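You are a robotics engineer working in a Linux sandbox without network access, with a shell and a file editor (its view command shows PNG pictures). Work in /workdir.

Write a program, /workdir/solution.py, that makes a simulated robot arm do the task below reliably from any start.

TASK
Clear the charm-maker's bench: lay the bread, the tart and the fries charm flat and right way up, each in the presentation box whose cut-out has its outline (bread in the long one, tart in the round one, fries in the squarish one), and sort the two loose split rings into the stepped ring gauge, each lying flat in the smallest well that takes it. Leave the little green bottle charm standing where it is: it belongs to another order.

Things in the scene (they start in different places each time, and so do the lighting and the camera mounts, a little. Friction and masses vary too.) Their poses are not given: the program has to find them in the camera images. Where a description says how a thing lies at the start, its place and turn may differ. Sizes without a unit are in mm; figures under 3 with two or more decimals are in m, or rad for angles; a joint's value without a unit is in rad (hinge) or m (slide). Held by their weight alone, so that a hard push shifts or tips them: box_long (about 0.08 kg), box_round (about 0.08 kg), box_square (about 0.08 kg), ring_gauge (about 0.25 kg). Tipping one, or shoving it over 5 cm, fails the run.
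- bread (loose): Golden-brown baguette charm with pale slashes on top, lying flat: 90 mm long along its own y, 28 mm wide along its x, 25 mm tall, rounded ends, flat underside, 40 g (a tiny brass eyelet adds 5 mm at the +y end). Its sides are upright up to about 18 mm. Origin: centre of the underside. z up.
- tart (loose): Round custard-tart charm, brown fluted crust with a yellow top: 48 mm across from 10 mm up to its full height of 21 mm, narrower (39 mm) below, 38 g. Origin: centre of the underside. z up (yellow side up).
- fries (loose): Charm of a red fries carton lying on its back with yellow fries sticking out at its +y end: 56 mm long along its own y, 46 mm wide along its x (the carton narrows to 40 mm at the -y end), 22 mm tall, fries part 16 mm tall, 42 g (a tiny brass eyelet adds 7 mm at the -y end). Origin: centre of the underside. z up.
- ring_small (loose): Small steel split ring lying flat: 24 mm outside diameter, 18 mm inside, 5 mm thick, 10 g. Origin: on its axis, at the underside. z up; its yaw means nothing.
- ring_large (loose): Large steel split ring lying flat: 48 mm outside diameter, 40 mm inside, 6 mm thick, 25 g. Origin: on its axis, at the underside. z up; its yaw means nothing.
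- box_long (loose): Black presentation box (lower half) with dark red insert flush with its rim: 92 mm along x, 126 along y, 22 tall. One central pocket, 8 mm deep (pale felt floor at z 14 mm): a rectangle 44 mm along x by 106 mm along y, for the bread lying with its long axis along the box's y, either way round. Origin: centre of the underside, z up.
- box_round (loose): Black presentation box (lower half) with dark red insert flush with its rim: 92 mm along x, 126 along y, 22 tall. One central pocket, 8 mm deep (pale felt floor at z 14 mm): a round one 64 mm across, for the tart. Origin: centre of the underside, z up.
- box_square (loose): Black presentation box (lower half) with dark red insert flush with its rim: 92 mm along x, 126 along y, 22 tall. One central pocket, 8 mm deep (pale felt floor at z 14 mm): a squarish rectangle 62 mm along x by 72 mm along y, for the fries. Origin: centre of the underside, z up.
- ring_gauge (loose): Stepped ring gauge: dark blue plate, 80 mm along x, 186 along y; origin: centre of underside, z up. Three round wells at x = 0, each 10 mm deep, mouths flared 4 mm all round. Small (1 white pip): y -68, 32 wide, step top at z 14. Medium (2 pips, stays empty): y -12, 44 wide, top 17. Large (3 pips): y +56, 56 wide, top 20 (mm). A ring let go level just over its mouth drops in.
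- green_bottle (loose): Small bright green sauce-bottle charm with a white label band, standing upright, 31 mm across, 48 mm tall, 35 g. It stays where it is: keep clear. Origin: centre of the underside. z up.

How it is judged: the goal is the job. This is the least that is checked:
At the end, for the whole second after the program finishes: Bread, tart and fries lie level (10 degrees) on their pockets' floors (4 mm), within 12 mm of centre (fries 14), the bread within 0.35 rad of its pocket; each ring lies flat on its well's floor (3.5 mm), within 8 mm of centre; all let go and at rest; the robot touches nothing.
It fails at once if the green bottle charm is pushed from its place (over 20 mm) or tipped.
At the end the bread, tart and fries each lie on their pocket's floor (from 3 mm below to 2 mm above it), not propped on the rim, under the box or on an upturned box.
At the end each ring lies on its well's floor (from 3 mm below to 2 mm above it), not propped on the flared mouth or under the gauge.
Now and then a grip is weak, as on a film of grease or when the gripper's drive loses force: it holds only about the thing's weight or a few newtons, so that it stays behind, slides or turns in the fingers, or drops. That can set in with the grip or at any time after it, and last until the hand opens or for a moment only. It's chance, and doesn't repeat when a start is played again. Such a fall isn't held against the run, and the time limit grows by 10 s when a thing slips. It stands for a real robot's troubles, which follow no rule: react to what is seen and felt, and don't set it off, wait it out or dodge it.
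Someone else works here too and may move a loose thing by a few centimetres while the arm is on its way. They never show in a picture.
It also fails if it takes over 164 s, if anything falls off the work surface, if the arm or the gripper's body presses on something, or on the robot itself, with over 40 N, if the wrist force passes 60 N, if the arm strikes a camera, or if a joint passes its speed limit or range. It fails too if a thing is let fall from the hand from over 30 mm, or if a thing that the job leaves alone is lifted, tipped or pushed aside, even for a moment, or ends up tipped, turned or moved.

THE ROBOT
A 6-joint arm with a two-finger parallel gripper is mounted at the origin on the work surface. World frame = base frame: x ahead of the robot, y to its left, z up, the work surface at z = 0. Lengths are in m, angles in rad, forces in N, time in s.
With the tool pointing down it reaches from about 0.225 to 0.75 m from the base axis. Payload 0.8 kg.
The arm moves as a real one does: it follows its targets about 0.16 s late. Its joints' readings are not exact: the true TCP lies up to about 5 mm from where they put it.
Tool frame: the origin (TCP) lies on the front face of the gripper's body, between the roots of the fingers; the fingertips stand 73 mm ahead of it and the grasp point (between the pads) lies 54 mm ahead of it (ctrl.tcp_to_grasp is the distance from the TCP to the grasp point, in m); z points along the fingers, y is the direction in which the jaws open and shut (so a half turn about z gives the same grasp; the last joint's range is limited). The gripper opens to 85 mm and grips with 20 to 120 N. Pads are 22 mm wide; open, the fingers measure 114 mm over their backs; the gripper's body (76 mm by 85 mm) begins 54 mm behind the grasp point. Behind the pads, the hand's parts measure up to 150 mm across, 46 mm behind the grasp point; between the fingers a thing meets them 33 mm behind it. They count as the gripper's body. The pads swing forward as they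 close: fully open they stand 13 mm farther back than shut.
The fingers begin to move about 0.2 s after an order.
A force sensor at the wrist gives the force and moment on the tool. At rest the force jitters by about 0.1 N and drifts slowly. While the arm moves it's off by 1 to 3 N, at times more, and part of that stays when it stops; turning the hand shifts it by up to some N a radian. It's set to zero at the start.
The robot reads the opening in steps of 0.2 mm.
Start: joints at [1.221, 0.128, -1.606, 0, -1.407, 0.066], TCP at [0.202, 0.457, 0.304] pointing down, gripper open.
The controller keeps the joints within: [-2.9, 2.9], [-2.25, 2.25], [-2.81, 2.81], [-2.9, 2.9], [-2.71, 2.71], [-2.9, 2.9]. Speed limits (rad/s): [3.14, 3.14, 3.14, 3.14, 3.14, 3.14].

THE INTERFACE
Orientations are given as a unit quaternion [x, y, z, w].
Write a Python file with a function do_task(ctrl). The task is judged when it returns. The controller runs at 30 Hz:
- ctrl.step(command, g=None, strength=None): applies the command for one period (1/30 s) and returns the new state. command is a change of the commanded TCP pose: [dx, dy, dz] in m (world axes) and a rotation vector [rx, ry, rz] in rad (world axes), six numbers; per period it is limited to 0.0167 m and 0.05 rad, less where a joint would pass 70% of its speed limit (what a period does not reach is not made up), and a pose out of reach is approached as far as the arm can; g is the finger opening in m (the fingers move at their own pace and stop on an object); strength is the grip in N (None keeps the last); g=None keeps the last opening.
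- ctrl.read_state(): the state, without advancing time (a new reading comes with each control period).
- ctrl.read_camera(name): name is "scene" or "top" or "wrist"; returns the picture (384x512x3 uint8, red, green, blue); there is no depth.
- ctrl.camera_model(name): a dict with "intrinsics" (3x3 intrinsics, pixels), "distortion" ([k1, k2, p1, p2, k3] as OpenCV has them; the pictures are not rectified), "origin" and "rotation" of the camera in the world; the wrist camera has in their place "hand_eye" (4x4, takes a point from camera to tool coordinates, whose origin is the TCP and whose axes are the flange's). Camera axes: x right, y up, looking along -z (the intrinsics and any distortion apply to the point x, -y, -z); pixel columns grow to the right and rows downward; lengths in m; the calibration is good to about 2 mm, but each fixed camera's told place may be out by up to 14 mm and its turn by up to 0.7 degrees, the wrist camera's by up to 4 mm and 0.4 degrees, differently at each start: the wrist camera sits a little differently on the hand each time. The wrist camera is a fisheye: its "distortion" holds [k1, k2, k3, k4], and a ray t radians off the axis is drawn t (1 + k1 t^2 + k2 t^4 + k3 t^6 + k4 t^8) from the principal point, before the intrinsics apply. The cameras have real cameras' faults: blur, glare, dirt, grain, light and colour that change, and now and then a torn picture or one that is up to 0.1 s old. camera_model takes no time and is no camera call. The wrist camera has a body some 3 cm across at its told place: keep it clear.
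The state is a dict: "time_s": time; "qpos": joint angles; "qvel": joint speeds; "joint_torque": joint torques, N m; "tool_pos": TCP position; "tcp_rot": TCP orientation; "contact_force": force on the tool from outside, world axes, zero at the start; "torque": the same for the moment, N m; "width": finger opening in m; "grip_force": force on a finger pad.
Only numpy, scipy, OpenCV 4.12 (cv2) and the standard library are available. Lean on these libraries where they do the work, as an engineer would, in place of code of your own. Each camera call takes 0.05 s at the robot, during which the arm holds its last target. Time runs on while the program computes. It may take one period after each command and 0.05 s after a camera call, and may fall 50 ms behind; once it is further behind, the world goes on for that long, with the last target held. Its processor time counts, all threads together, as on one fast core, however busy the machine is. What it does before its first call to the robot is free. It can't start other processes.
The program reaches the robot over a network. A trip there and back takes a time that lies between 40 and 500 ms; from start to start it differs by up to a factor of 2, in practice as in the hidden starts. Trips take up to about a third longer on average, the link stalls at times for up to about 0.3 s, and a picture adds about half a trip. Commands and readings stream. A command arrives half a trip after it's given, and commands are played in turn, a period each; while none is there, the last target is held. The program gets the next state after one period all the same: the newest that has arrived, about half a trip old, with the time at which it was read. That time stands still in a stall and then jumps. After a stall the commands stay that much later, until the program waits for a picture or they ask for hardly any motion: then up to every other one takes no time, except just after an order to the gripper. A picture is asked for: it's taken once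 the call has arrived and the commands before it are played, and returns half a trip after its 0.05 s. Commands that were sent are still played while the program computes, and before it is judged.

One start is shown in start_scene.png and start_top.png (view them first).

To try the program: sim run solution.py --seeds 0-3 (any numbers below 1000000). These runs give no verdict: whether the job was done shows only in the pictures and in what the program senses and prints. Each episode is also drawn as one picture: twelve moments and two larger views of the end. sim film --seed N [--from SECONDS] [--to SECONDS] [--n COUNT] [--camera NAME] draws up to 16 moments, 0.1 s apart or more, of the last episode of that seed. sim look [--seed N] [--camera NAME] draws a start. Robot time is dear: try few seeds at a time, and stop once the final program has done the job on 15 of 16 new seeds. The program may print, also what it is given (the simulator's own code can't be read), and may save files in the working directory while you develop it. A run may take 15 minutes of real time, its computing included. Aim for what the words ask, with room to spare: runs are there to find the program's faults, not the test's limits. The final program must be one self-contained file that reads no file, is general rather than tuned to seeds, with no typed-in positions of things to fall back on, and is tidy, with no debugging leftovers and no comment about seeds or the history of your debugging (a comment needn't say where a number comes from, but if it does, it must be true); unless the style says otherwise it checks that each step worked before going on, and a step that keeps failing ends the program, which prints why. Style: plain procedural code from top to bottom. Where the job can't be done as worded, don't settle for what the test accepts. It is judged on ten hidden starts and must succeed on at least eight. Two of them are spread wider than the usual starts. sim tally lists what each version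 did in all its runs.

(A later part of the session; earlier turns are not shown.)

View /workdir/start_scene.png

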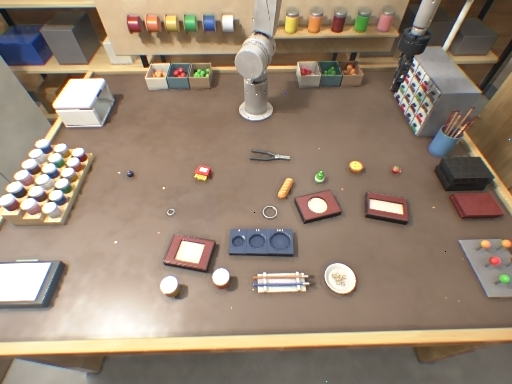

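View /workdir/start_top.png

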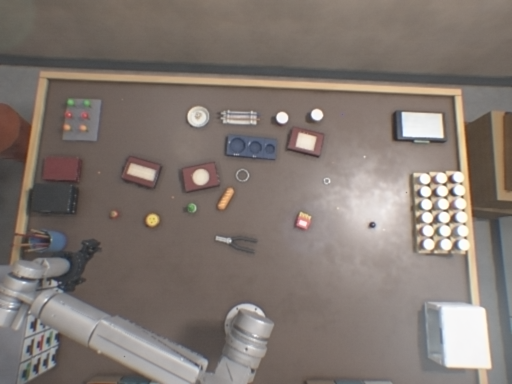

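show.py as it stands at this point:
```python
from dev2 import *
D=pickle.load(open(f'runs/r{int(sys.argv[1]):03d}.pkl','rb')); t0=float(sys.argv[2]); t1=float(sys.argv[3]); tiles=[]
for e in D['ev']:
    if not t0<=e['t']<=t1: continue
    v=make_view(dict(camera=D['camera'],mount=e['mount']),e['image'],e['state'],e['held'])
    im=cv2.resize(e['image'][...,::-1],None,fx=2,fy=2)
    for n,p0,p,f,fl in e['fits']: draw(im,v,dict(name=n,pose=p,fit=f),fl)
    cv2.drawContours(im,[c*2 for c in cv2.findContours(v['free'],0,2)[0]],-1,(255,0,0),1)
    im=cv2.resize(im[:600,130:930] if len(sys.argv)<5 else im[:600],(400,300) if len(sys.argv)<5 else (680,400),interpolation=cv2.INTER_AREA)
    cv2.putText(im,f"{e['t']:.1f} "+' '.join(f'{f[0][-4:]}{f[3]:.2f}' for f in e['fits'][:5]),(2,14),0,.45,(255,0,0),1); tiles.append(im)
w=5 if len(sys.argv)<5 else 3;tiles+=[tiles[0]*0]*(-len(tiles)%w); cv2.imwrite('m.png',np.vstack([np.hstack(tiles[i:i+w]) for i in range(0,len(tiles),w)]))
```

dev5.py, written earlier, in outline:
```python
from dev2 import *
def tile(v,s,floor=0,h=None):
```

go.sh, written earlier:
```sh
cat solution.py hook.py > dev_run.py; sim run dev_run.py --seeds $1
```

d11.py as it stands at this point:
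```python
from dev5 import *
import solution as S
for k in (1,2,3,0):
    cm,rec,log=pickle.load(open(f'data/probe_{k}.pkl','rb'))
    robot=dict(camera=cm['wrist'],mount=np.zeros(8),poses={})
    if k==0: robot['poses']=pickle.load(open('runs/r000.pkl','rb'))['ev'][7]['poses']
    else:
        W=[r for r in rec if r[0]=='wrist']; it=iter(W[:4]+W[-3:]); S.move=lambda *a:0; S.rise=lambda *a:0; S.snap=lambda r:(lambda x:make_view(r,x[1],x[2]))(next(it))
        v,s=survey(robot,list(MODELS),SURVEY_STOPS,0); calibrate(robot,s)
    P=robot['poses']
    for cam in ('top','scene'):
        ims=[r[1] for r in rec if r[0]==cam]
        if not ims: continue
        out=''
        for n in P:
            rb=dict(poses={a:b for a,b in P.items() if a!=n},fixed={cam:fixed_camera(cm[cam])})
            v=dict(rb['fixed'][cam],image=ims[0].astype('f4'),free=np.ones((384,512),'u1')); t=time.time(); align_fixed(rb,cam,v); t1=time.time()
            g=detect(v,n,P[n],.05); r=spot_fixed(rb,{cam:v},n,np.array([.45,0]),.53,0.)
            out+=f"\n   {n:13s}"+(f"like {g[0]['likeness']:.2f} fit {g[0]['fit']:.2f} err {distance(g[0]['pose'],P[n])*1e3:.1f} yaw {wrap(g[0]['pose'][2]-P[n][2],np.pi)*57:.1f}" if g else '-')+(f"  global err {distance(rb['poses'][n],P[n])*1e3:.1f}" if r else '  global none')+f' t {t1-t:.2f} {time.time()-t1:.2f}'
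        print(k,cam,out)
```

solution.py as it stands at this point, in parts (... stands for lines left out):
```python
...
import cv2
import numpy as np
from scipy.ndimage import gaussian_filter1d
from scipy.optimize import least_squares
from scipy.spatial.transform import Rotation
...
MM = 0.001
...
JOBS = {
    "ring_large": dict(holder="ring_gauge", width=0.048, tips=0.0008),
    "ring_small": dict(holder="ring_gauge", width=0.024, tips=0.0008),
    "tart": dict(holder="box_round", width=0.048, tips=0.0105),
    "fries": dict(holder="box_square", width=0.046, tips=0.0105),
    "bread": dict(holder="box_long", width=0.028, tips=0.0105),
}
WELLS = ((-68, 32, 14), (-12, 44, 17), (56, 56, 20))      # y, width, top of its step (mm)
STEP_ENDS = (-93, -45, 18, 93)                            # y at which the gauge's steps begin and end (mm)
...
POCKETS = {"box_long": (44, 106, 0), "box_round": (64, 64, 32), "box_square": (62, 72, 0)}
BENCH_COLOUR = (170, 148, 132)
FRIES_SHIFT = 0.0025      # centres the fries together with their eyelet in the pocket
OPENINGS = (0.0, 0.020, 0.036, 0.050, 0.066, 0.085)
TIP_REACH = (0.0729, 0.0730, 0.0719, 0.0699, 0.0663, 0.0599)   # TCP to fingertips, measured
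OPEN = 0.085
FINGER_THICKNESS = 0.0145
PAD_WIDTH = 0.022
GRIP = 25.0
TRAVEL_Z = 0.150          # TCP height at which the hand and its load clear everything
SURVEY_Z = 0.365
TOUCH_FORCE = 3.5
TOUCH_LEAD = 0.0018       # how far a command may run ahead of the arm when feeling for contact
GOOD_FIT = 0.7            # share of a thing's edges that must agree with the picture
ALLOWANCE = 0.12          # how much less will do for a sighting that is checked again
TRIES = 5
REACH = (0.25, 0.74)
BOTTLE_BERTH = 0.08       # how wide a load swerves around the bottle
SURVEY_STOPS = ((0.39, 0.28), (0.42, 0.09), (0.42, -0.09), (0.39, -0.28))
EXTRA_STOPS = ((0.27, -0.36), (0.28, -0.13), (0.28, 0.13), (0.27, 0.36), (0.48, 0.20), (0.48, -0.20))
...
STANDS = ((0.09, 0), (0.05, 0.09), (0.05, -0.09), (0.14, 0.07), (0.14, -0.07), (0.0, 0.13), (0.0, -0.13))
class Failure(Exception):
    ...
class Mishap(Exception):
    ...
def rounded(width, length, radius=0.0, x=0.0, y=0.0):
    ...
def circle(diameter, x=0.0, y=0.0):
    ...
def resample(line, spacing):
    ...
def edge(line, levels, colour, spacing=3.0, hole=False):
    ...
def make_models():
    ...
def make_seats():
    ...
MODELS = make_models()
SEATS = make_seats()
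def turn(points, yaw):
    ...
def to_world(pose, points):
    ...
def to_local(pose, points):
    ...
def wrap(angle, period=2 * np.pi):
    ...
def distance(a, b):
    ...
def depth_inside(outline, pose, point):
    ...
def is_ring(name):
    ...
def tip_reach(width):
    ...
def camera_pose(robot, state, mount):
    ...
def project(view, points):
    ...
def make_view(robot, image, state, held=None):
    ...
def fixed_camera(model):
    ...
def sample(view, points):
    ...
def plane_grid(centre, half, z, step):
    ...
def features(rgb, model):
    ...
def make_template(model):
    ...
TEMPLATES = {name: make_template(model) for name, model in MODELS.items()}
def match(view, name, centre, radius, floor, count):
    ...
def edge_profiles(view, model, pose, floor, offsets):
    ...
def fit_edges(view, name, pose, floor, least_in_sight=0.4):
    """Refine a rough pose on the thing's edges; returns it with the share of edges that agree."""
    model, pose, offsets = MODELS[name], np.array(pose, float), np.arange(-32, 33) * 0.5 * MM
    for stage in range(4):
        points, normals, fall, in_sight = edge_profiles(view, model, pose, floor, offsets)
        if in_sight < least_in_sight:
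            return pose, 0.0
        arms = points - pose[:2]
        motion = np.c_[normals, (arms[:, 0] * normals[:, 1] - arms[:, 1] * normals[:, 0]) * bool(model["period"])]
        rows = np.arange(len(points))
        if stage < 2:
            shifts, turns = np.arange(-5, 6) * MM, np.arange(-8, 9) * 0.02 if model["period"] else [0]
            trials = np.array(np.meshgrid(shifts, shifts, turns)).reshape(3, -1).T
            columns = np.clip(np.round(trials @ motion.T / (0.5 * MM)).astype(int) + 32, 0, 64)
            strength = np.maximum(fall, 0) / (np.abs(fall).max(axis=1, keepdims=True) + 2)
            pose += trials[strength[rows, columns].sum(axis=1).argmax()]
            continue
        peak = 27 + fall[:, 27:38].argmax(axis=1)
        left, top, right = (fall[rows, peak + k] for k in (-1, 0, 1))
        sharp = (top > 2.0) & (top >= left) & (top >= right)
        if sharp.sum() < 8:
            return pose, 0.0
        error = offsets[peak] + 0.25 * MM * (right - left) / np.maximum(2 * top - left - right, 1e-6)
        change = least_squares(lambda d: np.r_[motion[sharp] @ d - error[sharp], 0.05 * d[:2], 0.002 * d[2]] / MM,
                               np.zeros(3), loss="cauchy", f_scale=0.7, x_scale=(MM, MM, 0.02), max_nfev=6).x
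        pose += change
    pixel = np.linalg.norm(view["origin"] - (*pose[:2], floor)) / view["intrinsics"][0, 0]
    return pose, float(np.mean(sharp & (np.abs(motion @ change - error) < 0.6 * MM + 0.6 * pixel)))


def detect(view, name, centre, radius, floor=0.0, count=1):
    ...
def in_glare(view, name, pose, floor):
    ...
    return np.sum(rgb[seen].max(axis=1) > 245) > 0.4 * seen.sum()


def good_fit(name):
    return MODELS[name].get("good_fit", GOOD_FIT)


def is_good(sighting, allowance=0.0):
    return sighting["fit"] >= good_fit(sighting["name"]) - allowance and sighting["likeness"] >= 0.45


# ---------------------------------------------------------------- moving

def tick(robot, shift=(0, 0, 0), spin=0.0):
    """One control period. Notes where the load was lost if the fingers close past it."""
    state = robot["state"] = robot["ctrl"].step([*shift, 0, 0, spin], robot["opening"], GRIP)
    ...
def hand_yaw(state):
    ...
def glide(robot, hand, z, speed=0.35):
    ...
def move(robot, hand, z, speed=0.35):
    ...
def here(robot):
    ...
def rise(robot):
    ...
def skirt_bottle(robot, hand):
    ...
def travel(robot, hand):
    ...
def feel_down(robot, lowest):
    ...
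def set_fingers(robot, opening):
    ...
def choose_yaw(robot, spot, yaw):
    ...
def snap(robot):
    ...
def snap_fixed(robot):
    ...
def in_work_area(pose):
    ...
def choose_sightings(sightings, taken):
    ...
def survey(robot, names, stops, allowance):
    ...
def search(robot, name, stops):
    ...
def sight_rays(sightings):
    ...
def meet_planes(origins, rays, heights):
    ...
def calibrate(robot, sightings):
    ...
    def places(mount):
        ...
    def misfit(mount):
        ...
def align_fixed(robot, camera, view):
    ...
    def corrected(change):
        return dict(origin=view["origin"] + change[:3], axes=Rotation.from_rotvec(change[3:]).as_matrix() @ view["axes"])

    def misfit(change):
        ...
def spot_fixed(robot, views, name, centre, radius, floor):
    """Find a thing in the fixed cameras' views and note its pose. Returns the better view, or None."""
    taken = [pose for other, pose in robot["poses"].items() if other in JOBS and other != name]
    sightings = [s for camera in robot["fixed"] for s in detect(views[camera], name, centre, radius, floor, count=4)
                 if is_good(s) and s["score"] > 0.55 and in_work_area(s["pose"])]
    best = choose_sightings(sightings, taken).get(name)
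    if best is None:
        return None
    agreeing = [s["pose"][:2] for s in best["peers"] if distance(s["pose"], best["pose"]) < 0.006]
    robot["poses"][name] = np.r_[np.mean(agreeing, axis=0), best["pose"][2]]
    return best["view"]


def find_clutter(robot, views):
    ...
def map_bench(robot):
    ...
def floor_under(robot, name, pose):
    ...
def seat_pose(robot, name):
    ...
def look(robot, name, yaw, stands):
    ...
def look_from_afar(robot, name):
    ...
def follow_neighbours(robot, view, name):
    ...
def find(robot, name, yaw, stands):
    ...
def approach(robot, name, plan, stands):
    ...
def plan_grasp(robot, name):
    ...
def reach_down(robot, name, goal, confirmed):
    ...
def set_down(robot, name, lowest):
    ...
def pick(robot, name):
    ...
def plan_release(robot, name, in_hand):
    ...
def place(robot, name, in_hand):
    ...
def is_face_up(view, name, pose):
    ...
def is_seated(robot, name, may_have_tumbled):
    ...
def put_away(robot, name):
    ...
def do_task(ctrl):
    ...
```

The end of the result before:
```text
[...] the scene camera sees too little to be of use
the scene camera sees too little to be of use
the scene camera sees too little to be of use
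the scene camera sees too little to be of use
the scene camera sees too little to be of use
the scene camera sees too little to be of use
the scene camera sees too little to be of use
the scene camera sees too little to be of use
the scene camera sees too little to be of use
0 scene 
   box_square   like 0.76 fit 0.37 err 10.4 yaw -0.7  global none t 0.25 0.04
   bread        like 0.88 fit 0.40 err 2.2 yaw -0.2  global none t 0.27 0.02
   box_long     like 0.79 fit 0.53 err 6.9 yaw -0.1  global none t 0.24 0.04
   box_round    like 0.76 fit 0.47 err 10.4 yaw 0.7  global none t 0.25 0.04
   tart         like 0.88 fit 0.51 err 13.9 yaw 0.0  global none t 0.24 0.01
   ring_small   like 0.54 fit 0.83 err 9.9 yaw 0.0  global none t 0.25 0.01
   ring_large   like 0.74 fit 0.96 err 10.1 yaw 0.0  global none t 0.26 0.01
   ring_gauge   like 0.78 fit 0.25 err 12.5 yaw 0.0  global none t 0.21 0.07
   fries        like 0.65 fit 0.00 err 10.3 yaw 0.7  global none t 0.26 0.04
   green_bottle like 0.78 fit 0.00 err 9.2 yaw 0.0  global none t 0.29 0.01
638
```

```bash
cd /workdir; python3 - <<'E'
s=open('solution.py').read()
def rep(a,b):
    global s
    assert s.count(a)==1,(s.count(a),a); s=s.replace(a,b)
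rep('''    model, pose, offsets = MODELS[name], np.array(pose, float), np.arange(-32, 33) * 0.5 * MM
''','''    spacing = (0.5 if view["fisheye"] else 1.25) * MM      # the fixed cameras' pixels are coarser
    model, pose, offsets = MODELS[name], np.array(pose, float), np.arange(-32, 33) * spacing
''')
rep("/ (0.5 * MM)).astype","/ spacing).astype")
rep("0.25 * MM * (right - left)","spacing / 2 * (right - left)")
rep('''np.zeros(3), loss="cauchy", f_scale=0.7, x_scale=(MM, MM, 0.02), max_nfev=6).x''','''np.zeros(3), loss="cauchy", f_scale=1.4 * spacing / MM, x_scale=(MM, MM, 0.02),
                               max_nfev=6).x''')
rep('''        return dict(origin=view["origin"] + change[:3], axes=Rotation.from_rotvec(change[3:]).as_matrix() @ view["axes"])''','''        return dict(origin=view["origin"] + change[:3],
                    axes=Rotation.from_rotvec(change[3:]).as_matrix() @ view["axes"])''')
open('solution.py','w').write(s)
E
OMP_NUM_THREADS=1 python3 d11.py | uniq
```

```text
wrist camera calibrated on 33 sightings: shift [-0.1  0.   0.2] mm
the top camera sees too little to be of use
1 top 
   box_long     like 0.82 fit 0.60 err 1.2 yaw 0.7  global none t 0.24 0.36
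   fries        like 0.76 fit 0.53 err 0.9 yaw 0.5  global none t 0.24 0.61
   box_round    like 0.85 fit 0.70 err 0.9 yaw -0.2  global none t 0.25 0.35
   box_square   like 0.78 fit 0.55 err 1.2 yaw 0.5  global none t 0.28 0.36
   green_bottle like 0.89 fit 1.00 err 1.5 yaw 0.0  global err 1.5 t 0.32 0.37
   bread        like 0.89 fit 0.97 err 17.5 yaw -0.1  global none t 0.27 0.02
   ring_small   like 0.51 fit 0.81 err 19.5 yaw 0.0  global none t 0.29 0.02
   ring_gauge   like 0.84 fit 0.86 err 14.2 yaw -0.2  global none t 0.22 0.06
   tart         like 0.89 fit 0.59 err 1.0 yaw 0.0  global none t 0.26 0.16
   ring_large   like 0.66 fit 0.93 err 20.8 yaw 0.0  global none t 0.27 0.01
wrist camera calibrated on 39 sightings: shift [-0.1 -0.   4.4] mm
2 top 
   bread        like 0.91 fit 1.00 err 0.4 yaw 0.8  global err 0.3 t 0.27 0.23
   box_round    like 0.83 fit 0.83 err 0.1 yaw 0.1  global err 0.1 t 0.24 0.33
   ring_small   like 0.55 fit 0.85 err 0.5 yaw 0.0  global none t 0.28 0.32
   fries        like 0.81 fit 0.55 err 1.7 yaw 0.3  global none t 0.26 0.64
   ring_large   like 0.69 fit 1.00 err 0.4 yaw 0.0  global err 0.4 t 0.27 0.18
   box_long     like 0.77 fit 0.65 err 0.7 yaw 0.4  global none t 0.25 0.37
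   box_square   like 0.81 fit 0.73 err 1.5 yaw 0.3  global err 1.5 t 0.25 0.36
   tart         like 0.89 fit 1.00 err 1.0 yaw 0.0  global err 1.1 t 0.28 0.16
   green_bottle like 0.89 fit 1.00 err 3.4 yaw 0.0  global err 3.4 t 0.28 0.30
   ring_gauge   like 0.86 fit 0.91 err 1.5 yaw 0.5  global err 1.5 t 0.23 0.36
wrist camera calibrated on 39 sightings: shift [-0.1 -0.  -0.5] mm
3 top 
   tart         like 0.90 fit 1.00 err 0.7 yaw 0.0  global err 0.7 t 0.29 0.19
   ring_gauge   like 0.92 fit 0.91 err 0.9 yaw 0.2  global err 0.9 t 0.23 0.36
   ring_large   like 0.73 fit 1.00 err 0.3 yaw 0.0  global err 0.3 t 0.27 0.17
   fries        like 0.82 fit 0.57 err 0.2 yaw 1.9  global none t 0.26 0.64
   box_round    like 0.85 fit 0.81 err 0.8 yaw 0.7  global err 0.8 t 0.26 0.34
   box_square   like 0.83 fit 0.73 err 1.1 yaw 0.7  global err 1.1 t 0.25 0.32
   green_bottle like 0.90 fit 1.00 err 2.6 yaw 0.0  global err 2.5 t 0.30 0.30
   box_long     like 0.80 fit 0.78 err 0.3 yaw 0.4  global err 0.3 t 0.25 0.37
   ring_small   like 0.48 fit 0.78 err 0.6 yaw 0.0  global none t 0.28 0.23
   bread        like 0.88 fit 0.70 err 1.1 yaw -0.7  global none t 0.23 0.19
0 top 
   box_square   like 0.85 fit 0.58 err 0.5 yaw 0.2  global none t 0.25 0.35
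   bread        like 0.89 fit 0.77 err 2.0 yaw 0.2  global err 2.0 t 0.28 0.22
   box_long     like 0.80 fit 0.70 err 1.4 yaw 0.3  global err 1.4 t 0.26 0.35
   box_round    like 0.85 fit 0.76 err 0.3 yaw -0.2  global err 0.3 t 0.23 0.32
   tart         like 0.89 fit 0.63 err 1.1 yaw 0.0  global none t 0.28 0.17
   ring_small   like 0.53 fit 0.87 err 0.2 yaw 0.0  global none t 0.28 0.27
   ring_large   like 0.73 fit 1.00 err 0.2 yaw 0.0  global err 0.2 t 0.27 0.16
   ring_gauge   like 0.89 fit 0.93 err 0.6 yaw 0.4  global err 0.7 t 0.21 0.33
   fries        like 0.80 fit 0.63 err 2.6 yaw -1.9  global none t 0.25 0.60
   green_bottle like 0.89 fit 0.89 err 4.2 yaw 0.0  global err 4.1 t 0.30 0.32
the scene camera sees too little to be of use
0 scene 
   box_square   like 0.76 fit 0.67 err 0.6 yaw -0.2  global none t 0.25 0.34
   bread        like 0.89 fit 0.44 err 11.5 yaw 3.1  global none t 0.27 0.20
   box_long     like 0.79 fit 0.88 err 7.7 yaw 0.2  global none t 0.25 0.05
   box_round    like 0.76 fit 0.86 err 10.9 yaw 0.4  global none t 0.25 0.04
   tart         like 0.88 fit 0.49 err 2.9 yaw 0.0  global none t 0.27 0.17
   ring_small   like 0.54 fit 0.94 err 10.2 yaw 0.0  global none t 0.26 0.01
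   ring_large   like 0.74 fit 0.98 err 10.1 yaw 0.0  global none t 0.25 0.01
   ring_gauge   like 0.78 fit 0.63 err 1.0 yaw 0.7  global none t 0.22 0.34
   fries        like 0.64 fit 0.35 err 1.2 yaw -3.3  global none t 0.25 0.62
   green_bottle like 0.77 fit 0.43 err 8.4 yaw 0.0  global none t 0.29 0.27
```

```bash
cd /workdir; python3 - <<'E'
s=open('solution.py').read()
def rep(a,b):
    global s
    assert s.count(a)==1,(s.count(a),a); s=s.replace(a,b)
rep('''def is_good(sighting, allowance=0.0):
''','''def is_good(sighting, allowance=0.0):
    if not sighting["view"]["fisheye"]:      # a fixed camera blurs the edges, so the template counts for more
        return sighting["fit"] >= 0.4 and sighting["likeness"] >= (0.6 if sighting["fit"] > 0.9 else 0.74)
''')
rep('is_good(s) and s["score"] > 0.55 and in_work_area','is_good(s) and in_work_area')
open('solution.py','w').write(s)
d=open('d11.py').read()
d=d.replace("        print(k,cam,out)","            out+=' FALSE '+str([(round(s['likeness'],2),round(s['fit'],2),is_good(s),(s['pose'][:2]*1e3).astype(int).tolist()) for s in detect(v,n,np.array([.45,0]),.53,0.,4) if distance(s['pose'],P[n])>.02 and in_work_area(s['pose']) and s['likeness']>.62])\n        print(k,cam,out)")
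open('d11.py','w').write(d)
E
OMP_NUM_THREADS=1 python3 d11.py | uniq | sed 's/ t [0-9. ]*FALSE/ F/' | cut -c1-210; sh go.sh 213-214 | grep -v -e touch -e 'fingers [0-9]' | cut -c1-170
```

```text
wrist camera calibrated on 33 sightings: shift [-0.1  0.   0.2] mm
1 top 
   box_long     like 0.82 fit 0.60 err 1.1 yaw 0.8  global err 1.1 F []
   fries        like 0.76 fit 0.52 err 1.0 yaw -0.2  global err 1.1 F []
   box_round    like 0.85 fit 0.70 err 0.8 yaw -0.3  global err 0.8 F [(0.7, 0.25, False, [622, 301])]
   box_square   like 0.78 fit 0.55 err 1.4 yaw 0.6  global err 1.4 F [(0.76, 0.31, False, [548, 50])]
   green_bottle like 0.89 fit 1.00 err 1.5 yaw 0.0  global err 1.4 F [(0.82, 0.43, True, [491, 281])]
   bread        like 0.88 fit 0.99 err 0.6 yaw 0.3  global err 0.6 F [(0.84, 0.47, True, [622, -172])]
   ring_small   like 0.53 fit 0.78 err 0.2 yaw 0.0  global none F []
   ring_gauge   like 0.82 fit 0.86 err 0.2 yaw 0.4  global err 0.2 F []
   tart         like 0.89 fit 0.57 err 4.6 yaw 0.0  global err 4.6 F [(0.71, 0.59, False, [610, -190]), (0.81, 0.41, True, [544, 56]), (0.71, 0.24, False, [383, -328])]
   ring_large   like 0.62 fit 0.95 err 1.4 yaw 0.0  global err 1.4 F []
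wrist camera calibrated on 39 sightings: shift [-0.1 -0.   4.4] mm
2 top 
   bread        like 0.91 fit 1.00 err 0.4 yaw 0.8  global err 0.4 F []
   box_round    like 0.83 fit 0.84 err 0.3 yaw 0.0  global err 0.3 F [(0.74, 0.35, False, [544, 374])]
   ring_small   like 0.55 fit 0.87 err 0.6 yaw 0.0  global none F []
   fries        like 0.81 fit 0.56 err 1.8 yaw 0.3  global err 1.7 F []
   ring_large   like 0.70 fit 1.00 err 0.2 yaw 0.0  global err 0.2 F []
   box_long     like 0.77 fit 0.65 err 0.6 yaw 0.4  global err 0.6 F []
   box_square   like 0.81 fit 0.73 err 1.1 yaw 0.3  global err 1.1 F [(0.71, 0.41, False, [600, -4])]
   tart         like 0.89 fit 1.00 err 1.2 yaw 0.0  global err 1.2 F [(0.7, 0.51, False, [605, 161]), (0.77, 0.41, True, [602, 3]), (0.73, 0.24, False, [440, -343])]
   green_bottle like 0.89 fit 1.00 err 3.4 yaw 0.0  global err 3.4 F [(0.81, 0.43, True, [489, -188])]
   ring_gauge   like 0.86 fit 0.91 err 1.5 yaw 0.5  global err 1.4 F []
wrist camera calibrated on 39 sightings: shift [-0.1 -0.  -0.5] mm
3 top 
   tart         like 0.90 fit 1.00 err 0.8 yaw 0.0  global err 0.8 F [(0.74, 0.57, False, [549, 393]), (0.71, 0.41, False, [659, -124]), (0.7, 0.0, False, [409, 301])]
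   ring_gauge   like 0.92 fit 0.92 err 0.7 yaw 0.2  global err 0.7 F []
   ring_large   like 0.74 fit 1.00 err 0.1 yaw 0.0  global err 0.1 F []
   fries        like 0.82 fit 0.56 err 0.3 yaw 1.9  global err 0.3 F []
   box_round    like 0.85 fit 0.81 err 0.9 yaw 0.8  global err 0.9 F [(0.74, 0.39, False, [620, -322])]
   box_square   like 0.83 fit 0.73 err 1.1 yaw 0.7  global err 1.1 F [(0.76, 0.41, True, [652, -122])]
   green_bottle like 0.90 fit 1.00 err 2.7 yaw 0.0  global err 2.7 F [(0.81, 0.39, False, [400, -162]), (0.75, 0.0, False, [751, -217])]
   box_long     like 0.79 fit 0.77 err 1.1 yaw 0.5  global err 1.1 F []
   ring_small   like 0.48 fit 0.78 err 0.6 yaw 0.0  global none F []
   bread        like 0.88 fit 0.70 err 1.1 yaw -0.7  global err 1.1 F []
0 top 
   box_square   like 0.85 fit 0.57 err 1.0 yaw 0.2  global err 1.0 F [(0.75, 0.35, False, [644, 26])]
   bread        like 0.89 fit 0.77 err 2.4 yaw 0.2  global err 2.4 F []
   box_long     like 0.80 fit 0.72 err 2.9 yaw 0.2  global err 2.9 F []
   box_round    like 0.85 fit 0.78 err 0.4 yaw 0.0  global err 0.4 F [(0.75, 0.24, False, [489, -95])]
   tart         like 0.89 fit 0.61 err 1.3 yaw 0.0  global err 2.9 F [(0.71, 0.57, False, [404, 175]), (0.75, 0.49, True, [622, -343]), (0.71, 0.22, False, [475, 346])]
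   ring_small   like 0.52 fit 0.87 err 0.9 yaw 0.0  global none F []
   ring_large   like 0.73 fit 1.00 err 0.3 yaw 0.0  global err 0.3 F []
   ring_gauge   like 0.89 fit 0.92 err 1.7 yaw 0.2  global err 1.7 F []
   fries        like 0.80 fit 0.60 err 2.3 yaw -2.4  global err 2.3 F []
   green_bottle like 0.88 fit 0.89 err 3.6 yaw 0.0  global err 3.6 F [(0.82, 0.46, True, [397, -373]), (0.78, 0.0, False, [718, -222])]
0 scene 
   box_square   like 0.76 fit 0.67 err 0.4 yaw -0.3  global err 0.4 F [(0.66, 0.42, False, [644, 25])]
   bread        like 0.89 fit 0.43 err 11.6 yaw 3.1  global err 11.7 F []
   box_long     like 0.80 fit 0.93 err 1.4 yaw 0.2  global err 1.4 F []
   box_round    like 0.76 fit 0.85 err 2.2 yaw 0.5  global err 2.2 F [(0.7, 0.32, False, [491, -101])]
   tart         like 0.88 fit 0.49 err 4.1 yaw 0.0  global err 472.8 F [(0.83, 0.59, True, [645, 31]), (0.71, 0.59, False, [488, -88]), (0.71, 0.37, False, [625, -341])]
   ring_small   like 0.55 fit 0.94 err 1.1 yaw 0.0  global none F []
   ring_large   like 0.79 fit 1.00 err 1.1 yaw 0.0  global err 1.1 F []
   ring_gauge   like 0.80 fit 0.58 err 4.4 yaw 0.2  global err 4.4 F []
   fries        like 0.64 fit 0.35 err 0.9 yaw -4.0  global none F []
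   green_bottle like 0.77 fit 0.43 err 6.3 yaw 0.0  global err 7.3 F [(0.79, 0.43, True, [406, -369])]
seed 213: ran (91.32 s, 5.59 s of it while the program computed)
  peaks (forces smoothed over 0.04 s; joint_speed as a share of its limit): {'wrist_N': 11.54, 'joint_speed': 0.51}
  printed:
    wrist camera calibrated on 16 sightings: shift [ 2.7 -0.3 -0.1] mm
       [17.4] [ 2.7 -0.3 -0.1  0.3  0.8 -2.9 -8.1  3.2] {'box_long': [0.518, -0.399, -0.063], 'ring_small': [0.431, -0.281, 0.0], 'ring_large': [0.525, 0.11, 0.0], 'box_s
       [17.4] fixed box_round True [0.61687379 0.36392291 2.89886291]
       [17.4] fixed bread True [0.41823212 0.33399543 1.03313939]
       [22.8] approach ring_large conf=True fit=1.00 d=[-0.3 -0.1] room=44 open=66
       [35.2] approach ring_gauge conf=False fit=0.88 d=[-5.5 -1. ] room=0 open=33
    ring_large lies 1.3 mm from the middle of its seat at 41 s
       [44.4] approach ring_small conf=True fit=1.00 d=[-0.  -0.1] room=32 open=42
       [53.8] approach ring_gauge conf=True fit=1.00 d=[-4.   1.5] room=0 open=9
    ring_small lies 3.0 mm from the middle of its seat at 59 s
    no clear view of tart from the wrist: using the fixed cameras
       [64.2] fixed tart False [ 0.66238614 -0.07052914  0.        ]
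    searching the bench for tart
    stopped: cannot find tart
    runs/r018.pkl
seed 214: ran (151.9 s, 7.42 s of it while the program computed)
  peaks (forces smoothed over 0.04 s; joint_speed as a share of its limit): {'wrist_N': 13.44, 'joint_speed': 0.55}; upsets: ['bread was moved 24 mm at 29.8 s']
  printed:
    wrist camera calibrated on 27 sightings: shift [ 1.2 -1.1 -0.8] mm
       [16.8] [ 1.2 -1.1 -0.8  0.9  1.8 -5.1 -6.6  2.2] {'box_long': [0.626, 0.028, 0.241], 'box_square': [0.507, 0.219, 2.979], 'ring_large': [0.497, -0.03, 0.0], 'ring_
       [16.8] fixed box_round True [ 0.48715811 -0.33223708  2.85140257]
       [16.8] fixed bread True [ 0.35117684 -0.30482643  1.17347489]
       [16.8] fixed tart True [0.41275507 0.11229279 0.        ]
       [21.5] approach ring_large conf=True fit=0.93 d=[ 0.1 -0.1] room=27 open=66
    searching the bench for ring_gauge
       [40.5] approach ring_gauge conf=False fit=0.69 d=[0.  0.1] room=0 open=33
    ring_large lies 5.0 mm from the middle of its seat at 46 s
       [52.7] approach ring_small conf=True fit=0.94 d=[-0.   0.6] room=37 open=42
       [60.1] approach ring_gauge conf=True fit=1.00 d=[-0.5 -0. ] room=0 open=9
    ring_small lies 2.3 mm from the middle of its seat at 65 s
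    no clear view of tart from the wrist: using the fixed cameras
       [71.4] fixed tart True [0.41273855 0.11224832 0.        ]
       [74.2] approach tart conf=False fit=0.29 d=[0.1 2.4] room=16 open=66
       [84.3] approach box_round conf=True fit=0.87 d=[0.4 0.1] room=0 open=33
    no clear view of tart from the wrist: using the fixed cameras
       [93.6] fixed tart True [ 0.48890371 -0.33598144  0.        ]
    tart lies 2.9 mm from the middle of its seat at 94 s
       [97.3] approach fries conf=True fit=0.93 d=[ 0.5 -0.8] room=-0 open=52
    fries: it slipped out of the fingers
       [106.1] approach fries conf=True fit=0.92 d=[ 0.6 -0.3] room=4 open=58
       [112.5] approach box_square conf=False fit=0.63 d=[ 1.7 -0.2] room=0 open=31
    no clear view of fries from the wrist: using the fixed cameras
       [122.6] fixed fries True [0.50605673 0.22284585 6.04695008]
    fries lies 3.5 mm from the middle of its seat at 123 s
    no clear view of bread from the wrist: using the fixed cameras
       [130.0] fixed bread True [ 0.36511566 -0.32350458  1.1631084 ]
       [132.8] approach bread conf=True fit=0.72 d=[0.6 2.3] room=9 open=40
       [139.4] approach box_long conf=True fit=0.83 d=[0.7 0.5] room=0 open=13
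    no clear view of bread from the wrist: using the fixed cameras
       [149.9] fixed bread True [0.63300908 0.02669384 0.229199  ]
    bread lies 7.1 mm from the middle of its seat at 150 s
    the bench is cleared
    runs/r019.pkl
seed 213 drawn, picture: /workdir/pics/film_49_213.png
seed 214 drawn, picture: /workdir/pics/film_49_214.png
2 run
```

```bash
cd /workdir; python3 show.py 19 21 66; cp m.png ma.png; cat > d12.py <<'E'
from dev5 import *
T=[]
for r in (18,19):
    D=pickle.load(open(f'runs/r0{r}.pkl','rb')); al=D['fixed'][-1]['views']
    for i,F in enumerate(D['fixed']):
        P=F['poses'] or D['fixed'][1]['poses']; P=dict(P)
        if r==18: P['tart']=np.array([.46,.07,0])
        names={18:[['tart','bread'],['tart']],19:[['tart','bread'],['tart'],['tart'],['fries'],['bread'],['bread']]}[r][i]
        for n in names:
          for cam,v in F['views'].items():
            v=dict(v,origin=al[cam]['origin'],axes=al[cam]['axes']); fl=floor_under(dict(poses=P),n,P[n])
            g=detect(v,n,P[n],.04,fl,1)
            if g: g[0]['tag']=f"{cam[0]} {distance(g[0]['pose'],P[n])*1e3:.1f}"; T.append(tile(v,g[0],fl)); print(r,i,n,cam,g[0]['pose']*1e3,sample(v,np.array([[[*g[0]['pose'][:2],fl+.02]]]))[0])
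sheet(T,'m.png',8)
D=pickle.load(open(f'runs/r018.pkl','rb'))
for e in D['ev']:
  if e['t']<12 or e['t']>64:
    v=make_view(dict(camera=D['camera'],mount=e['mount']),e['image'],e['state'])
    print(round(e['t']),[(round(s['likeness'],2),round(s['fit'],2),s['pose'][:2]*1e3) for s in detect(v,'tart',v['origin'],.36,0,3) if s['fit']>.45])
E
python3 d12.py
```

View /workdir/m.png

View /workdir/ma.png

```text
18 0 tart top [466.  61.   0.] [[[253.3 230.2 127. ]]]
18 0 tart scene [464.9  62.    0. ] [[[255. 251. 125.]]]
18 0 bread top [ 418.9  333.  1039. ] [[[241.5 177.9 120.5]]]
18 0 bread scene [ 417.6  335.1 1034.8] [[[251.6 201.5 116.3]]]
18 1 tart top [466.6  60.9   0. ] [[[245.7 217.6 118.8]]]
18 1 tart scene [464.5  62.1   0. ] [[[255. 255. 136.]]]
19 0 tart top [412.8 112.9   0. ] [[[246.  248.8 158.1]]]
19 0 tart scene [412.7 111.8   0. ] [[[254.4 246.9 149.1]]]
19 0 bread top [ 350.7 -305.6 1173.8] [[[254.6 241.8 192.8]]]
19 0 bread scene [ 351.7 -304.  1184.4] [[[244.6 204.1 150.6]]]
19 1 tart top [412.8 112.8   0. ] [[[247.6 250.  162.1]]]
19 1 tart scene [412.7 111.7   0. ] [[[254.2 245.  149. ]]]
19 2 tart top [ 488.7 -337.8    0. ] [[[254.9 254.9 194.9]]]
19 2 tart scene [ 489.1 -334.2    0. ] [[[255. 254. 152.]]]
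19 3 fries top [ 508.6  222.7 6047. ] [[[193.5 143.3 131.5]]]
19 3 fries scene [ 503.5  223.  6049.1] [[[207.4 120.2 114.4]]]
19 4 bread top [ 364.7 -324.4 1163.1] [[[253.4 237.  189.5]]]
19 4 bread scene [ 365.6 -322.6 1172.2] [[[244.9 212.9 160.5]]]
19 5 bread top [633.   26.7 229.2] [[[223.1 199.1 153.3]]]
19 5 bread scene [628.5  21.5 331.8] [[[237.7 195.1 136.3]]]
2 []
5 [(0.52, 0.84, array([657.8, -67. ]))]
7 [(0.61, 0.59, array([659.6, -65.7]))]
10 [(0.5, 0.71, array([664.2, -70.5]))]
67 []
69 []
70 [(0.89, 0.95, array([461.1,  60.4]))]
72 [(0.6, 0.61, array([ 762.9, -124.3]))]
75 []
76 []
78 [(0.63, 0.76, array([662.2, -70.2]))]
79 []
80 []
82 []
84 []
86 []
88 []
90 []
```

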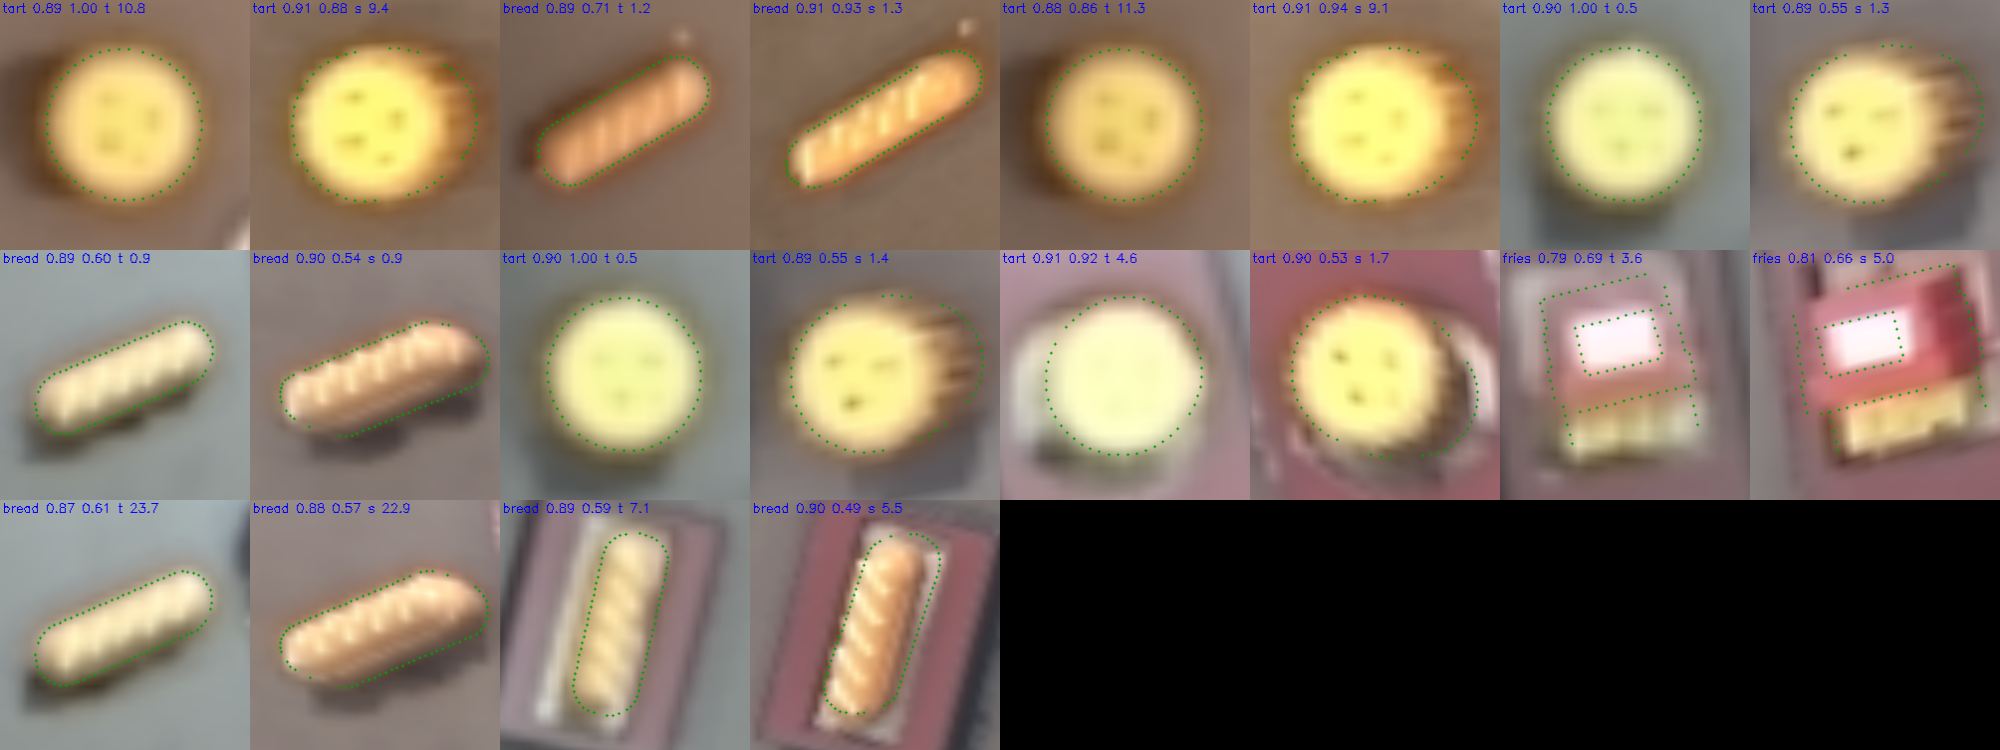

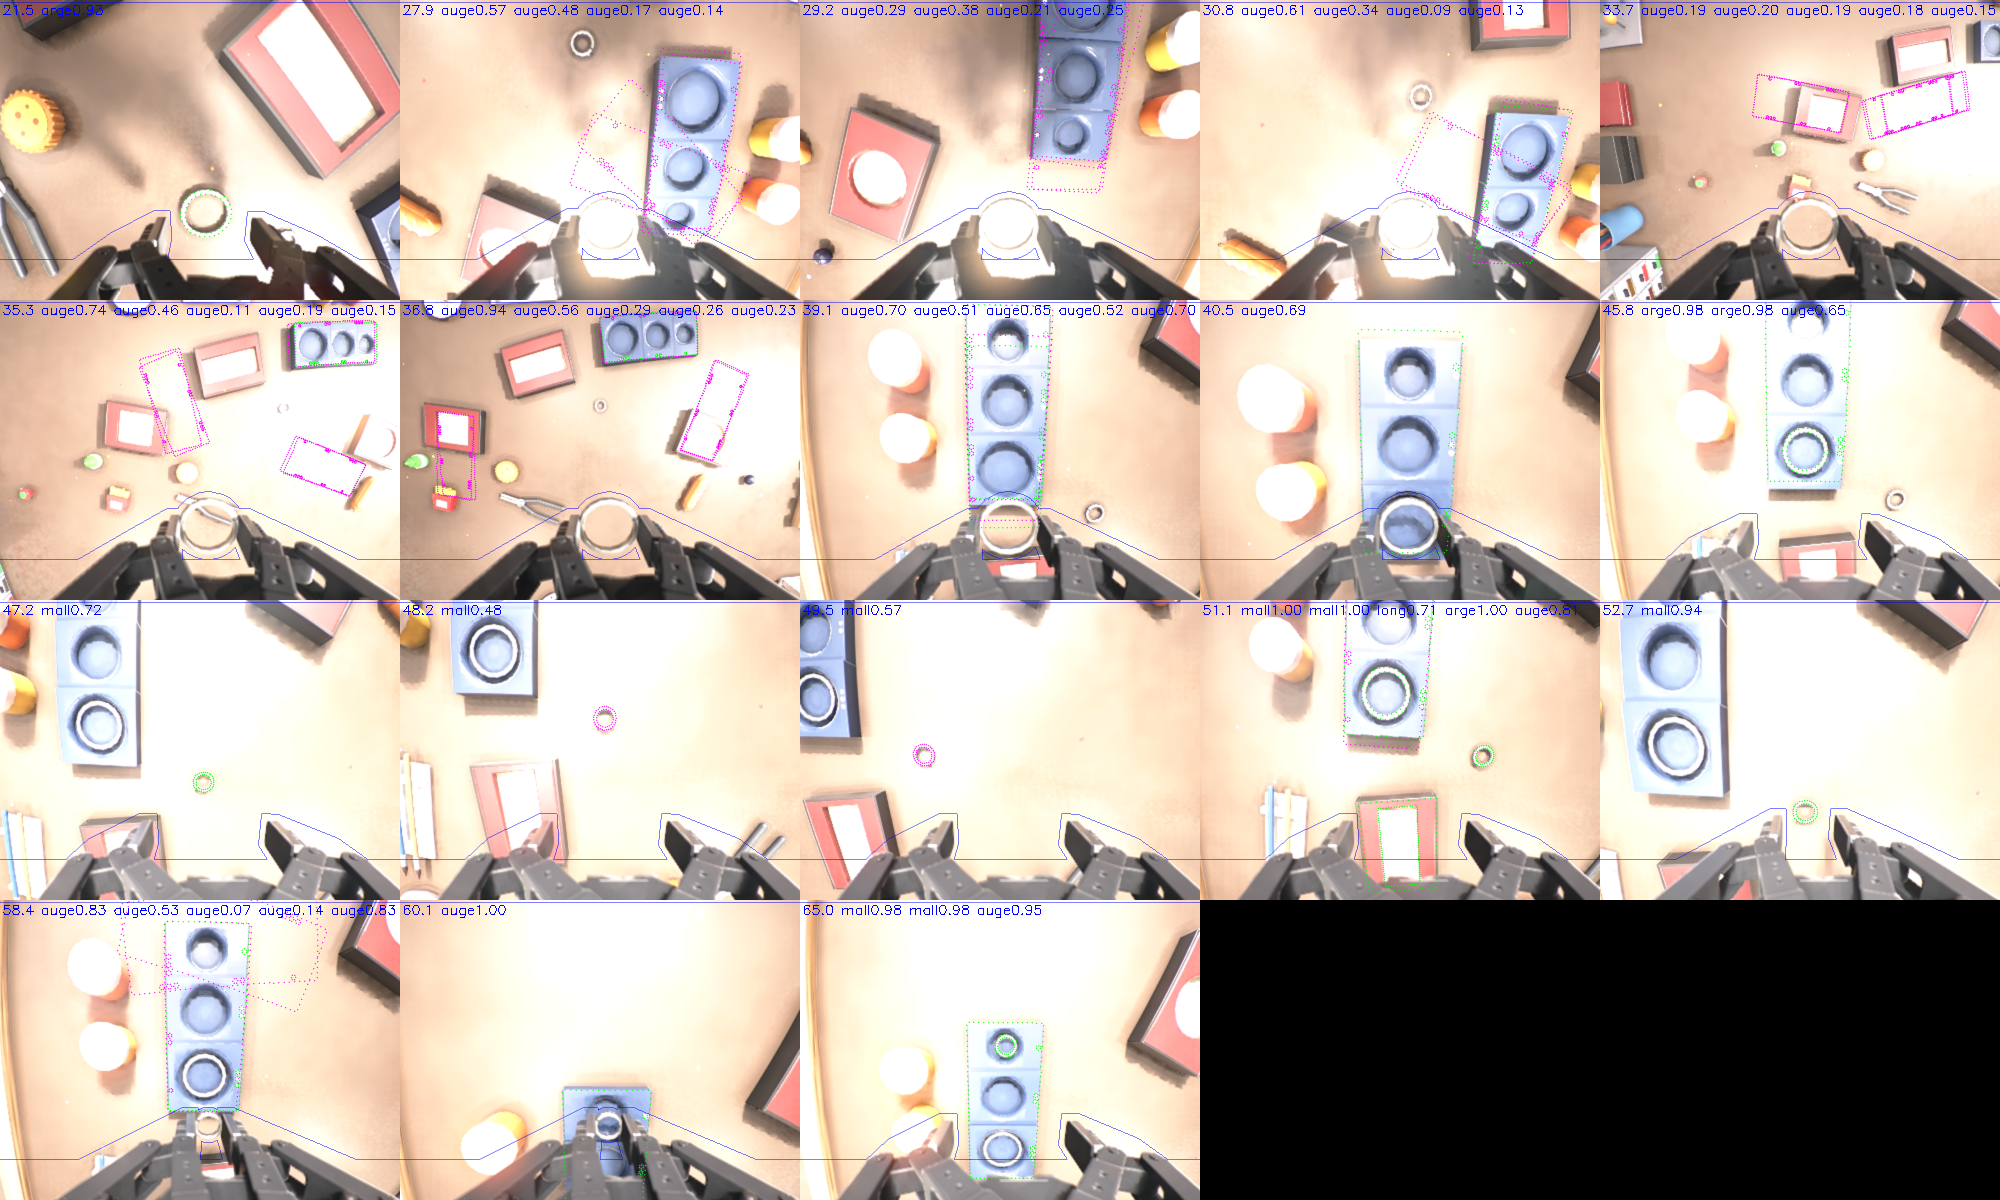

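```bash
cd /workdir; cat > d13.py <<'E'
from dev5 import *
D=pickle.load(open('runs/r018.pkl','rb'))
for e in D['ev']:
    if 69<e['t']<71: print(e['t'],{k:p*1e3 for k,p in e['poses'].items()},[(f[0],f[2]*1e3,f[3]) for f in e['fits']])
print({k:p*1e3 for k,p in D['ev'][7]['poses'].items()})
D=pickle.load(open('runs/r019.pkl','rb'))
for e in D['ev'][:11]: print(round(e['t']),e['poses'].get('ring_gauge',np.zeros(3))*1e3,[(f[2]*1e3,round(f[3],2)) for f in e['fits'] if f[0]=='ring_gauge' and f[3]>.6])
G=D['ev'][-1]['poses']['ring_gauge']; print(G*1e3)
for mix in ((0,1,-1),(0,.8,-1),(0,.7,-1)):
  for n in ('tart','bread'): MODELS[n]['mixes']=[mix]; TEMPLATES[n]=make_template(MODELS[n])
  for r in (18,19):
    D=pickle.load(open(f'runs/r0{r}.pkl','rb')); al=D['fixed'][-1]['views']
    for F in (D['fixed'][0],D['fixed'][-1])[:r-17]:
      for cam,v in F['views'].items():
        v=dict(v,origin=al[cam]['origin'],axes=al[cam]['axes'])
        for n in ('tart','bread')+(('ring_gauge',) if mix[1]==1 else ()):
            print(mix,r,cam,n,[(round(s['likeness'],2),round(s['fit'],2),(s['pose']*[1e3,1e3,57]).astype(int).tolist()) for s in detect(v,n,np.array([.45,0]),.53,0.,5) if in_work_area(s['pose']) and s['likeness']>.68 and s['fit']>.35])
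E
python3 d13.py
```

```text
70.25 {'box_long': array([ 518.1, -398.7,  -62.7]), 'ring_small': array([ 695.9, -193. ,    0. ]), 'ring_large': array([659. , -69.9,   0. ]), 'box_square': array([642.9, 170.6, 180.7]), 'green_bottle': array([ 426.9, -353. ,    0. ]), 'ring_gauge': array([ 676.1, -124.9,  291.6]), 'fries': array([ 540.2,  -74.7, 3389.5]), 'tart': array([662.4, -70.5,   0. ]), 'box_round': array([ 616.9,  363.9, 2898.9]), 'bread': array([ 418.2,  334. , 1033.1])} [('tart', array([732.4, -72.5,   0. ]), 0.0), ('tart', array([ 612.4, -126.5,    0. ]), 0.0)]
{'box_long': array([ 518.1, -398.7,  -62.7]), 'ring_small': array([ 430.5, -280.9,    0. ]), 'ring_large': array([525.1, 110.1,   0. ]), 'box_square': array([642.9, 170.6, 180.7]), 'green_bottle': array([ 426.9, -353. ,    0. ]), 'ring_gauge': array([ 678.7, -125.4,  290.8]), 'fries': array([ 540.2,  -74.7, 3389.5]), 'tart': array([662.4, -70.5,   0. ]), 'box_round': array([ 616.9,  363.9, 2898.9]), 'bread': array([ 418.2,  334. , 1033.1])}
2 [0. 0. 0.] []
4 [0. 0. 0.] [(array([ 675.3, -188.9,  125.9]), 0.75)]
7 [0. 0. 0.] [(array([ 677.7, -190.8,  126.4]), 0.92)]
9 [0. 0. 0.] [(array([ 680.4, -190.3,  133.6]), 0.91), (array([ 680.4, -188.2, 3273.9]), 0.86)]
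13 [ 677.7 -190.8  126.4] []
15 [ 677.7 -190.8  126.4] [(array([ 677. , -190.8,  126.2]), 0.76)]
17 [ 677.7 -190.8  126.4] [(array([ 679.4, -192.1,  121.4]), 0.78), (array([ 670.3, -202.3,  116.8]), 0.93), (array([ 670.6, -201.4, 3249.2]), 0.69), (array([ 684.6, -198.2,  132. ]), 0.69)]
20 [ 679.7 -190.3  126.4] []
21 [ 679.7 -190.3  126.4] []
28 [ 679.7 -190.3  126.4] []
29 [ 679.7 -190.3  126.4] []
[ 678.6 -191.3  130.2]
(0, 1, -1) 18 top tart [(0.89, 1.0, [465, 60, 0]), (0.76, 0.61, [517, -430, 0]), (0.72, 0.59, [520, -370, 0]), (0.85, 0.47, [609, 369, 0]), (0.72, 0.41, [544, -93, 0])]
(0, 1, -1) 18 top bread [(0.9, 0.71, [418, 332, 59])]
(0, 1, -1) 18 top ring_gauge [(0.79, 0.58, [677, -124, 16])]
(0, 1, -1) 18 scene tart [(0.91, 0.88, [464, 61, 0]), (0.69, 0.61, [620, 370, 0]), (0.73, 0.39, [520, -428, 0])]
(0, 1, -1) 18 scene bread [(0.9, 0.91, [417, 334, 58])]
(0, 1, -1) 18 scene ring_gauge [(0.82, 0.89, [678, -124, 16])]
(0, 1, -1) 19 top tart [(0.9, 1.0, [412, 112, 0])]
(0, 1, -1) 19 top bread [(0.88, 0.6, [350, -305, 66])]
(0, 1, -1) 19 top ring_gauge [(0.82, 0.88, [679, -190, 7])]
(0, 1, -1) 19 scene tart [(0.9, 0.53, [412, 111, 0]), (0.8, 0.37, [362, 268, 0]), (0.7, 0.39, [621, 55, 0])]
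(0, 1, -1) 19 scene bread [(0.89, 0.54, [351, -304, 67])]
(0, 1, -1) 19 scene ring_gauge [(0.86, 0.69, [679, -189, 7])]
(0, 1, -1) 19 top tart [(0.92, 0.98, [491, -341, 0]), (0.72, 0.61, [513, 227, 0])]
(0, 1, -1) 19 top bread [(0.89, 0.67, [637, 25, 13])]
(0, 1, -1) 19 top ring_gauge [(0.78, 0.85, [679, -190, 7])]
(0, 1, -1) 19 scene tart [(0.91, 0.53, [467, -344, 0])]
(0, 1, -1) 19 scene bread [(0.91, 0.46, [618, 24, 17])]
(0, 1, -1) 19 scene ring_gauge [(0.77, 0.69, [679, -189, 7])]
(0, 0.8, -1) 18 top tart [(0.82, 1.0, [465, 60, 0])]
(0, 0.8, -1) 18 top bread [(0.79, 0.67, [419, 334, 63]), (0.69, 0.4, [529, -89, 102])]
(0, 0.8, -1) 18 scene tart [(0.86, 0.88, [464, 61, 0])]
(0, 0.8, -1) 18 scene bread [(0.87, 0.91, [417, 335, 58])]
(0, 0.8, -1) 19 top tart [(0.84, 1.0, [412, 112, 0])]
(0, 0.8, -1) 19 top bread [(0.78, 0.6, [350, -305, 66]), (0.76, 0.4, [613, 74, 102])]
(0, 0.8, -1) 19 scene tart [(0.85, 0.53, [412, 111, 0]), (0.82, 0.37, [362, 268, 0])]
(0, 0.8, -1) 19 scene bread [(0.8, 0.54, [351, -304, 67])]
(0, 0.8, -1) 19 top tart [(0.82, 0.98, [491, -341, 0]), (0.73, 0.43, [515, 243, 0])]
(0, 0.8, -1) 19 top bread [(0.88, 0.66, [637, 25, 13]), (0.72, 0.47, [614, 74, 102])]
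(0, 0.8, -1) 19 scene tart [(0.85, 0.53, [467, -344, 0])]
(0, 0.8, -1) 19 scene bread [(0.87, 0.47, [618, 24, 17])]
(0, 0.7, -1) 18 top tart [(0.76, 1.0, [465, 60, 0])]
(0, 0.7, -1) 18 top bread [(0.78, 0.7, [418, 333, 59]), (0.69, 0.4, [529, -89, 102])]
(0, 0.7, -1) 18 scene tart [(0.82, 0.88, [464, 61, 0])]
(0, 0.7, -1) 18 scene bread [(0.81, 0.93, [417, 334, 58]), (0.7, 0.46, [556, -81, 101])]
(0, 0.7, -1) 19 top tart [(0.81, 1.0, [412, 112, 0])]
(0, 0.7, -1) 19 top bread [(0.81, 0.44, [338, -300, 65]), (0.7, 0.49, [477, 217, 169]), (0.77, 0.4, [613, 74, 102])]
(0, 0.7, -1) 19 scene tart [(0.81, 0.53, [412, 111, 0]), (0.8, 0.37, [362, 268, 0])]
(0, 0.7, -1) 19 scene bread [(0.77, 0.54, [351, -304, 67])]
(0, 0.7, -1) 19 top tart [(0.77, 0.98, [491, -341, 0]), (0.71, 0.45, [515, 243, 0])]
(0, 0.7, -1) 19 top bread [(0.83, 0.66, [637, 25, 13])]
(0, 0.7, -1) 19 scene tart [(0.79, 0.57, [477, -340, 0])]
(0, 0.7, -1) 19 scene bread [(0.85, 0.47, [618, 24, 17])]
```

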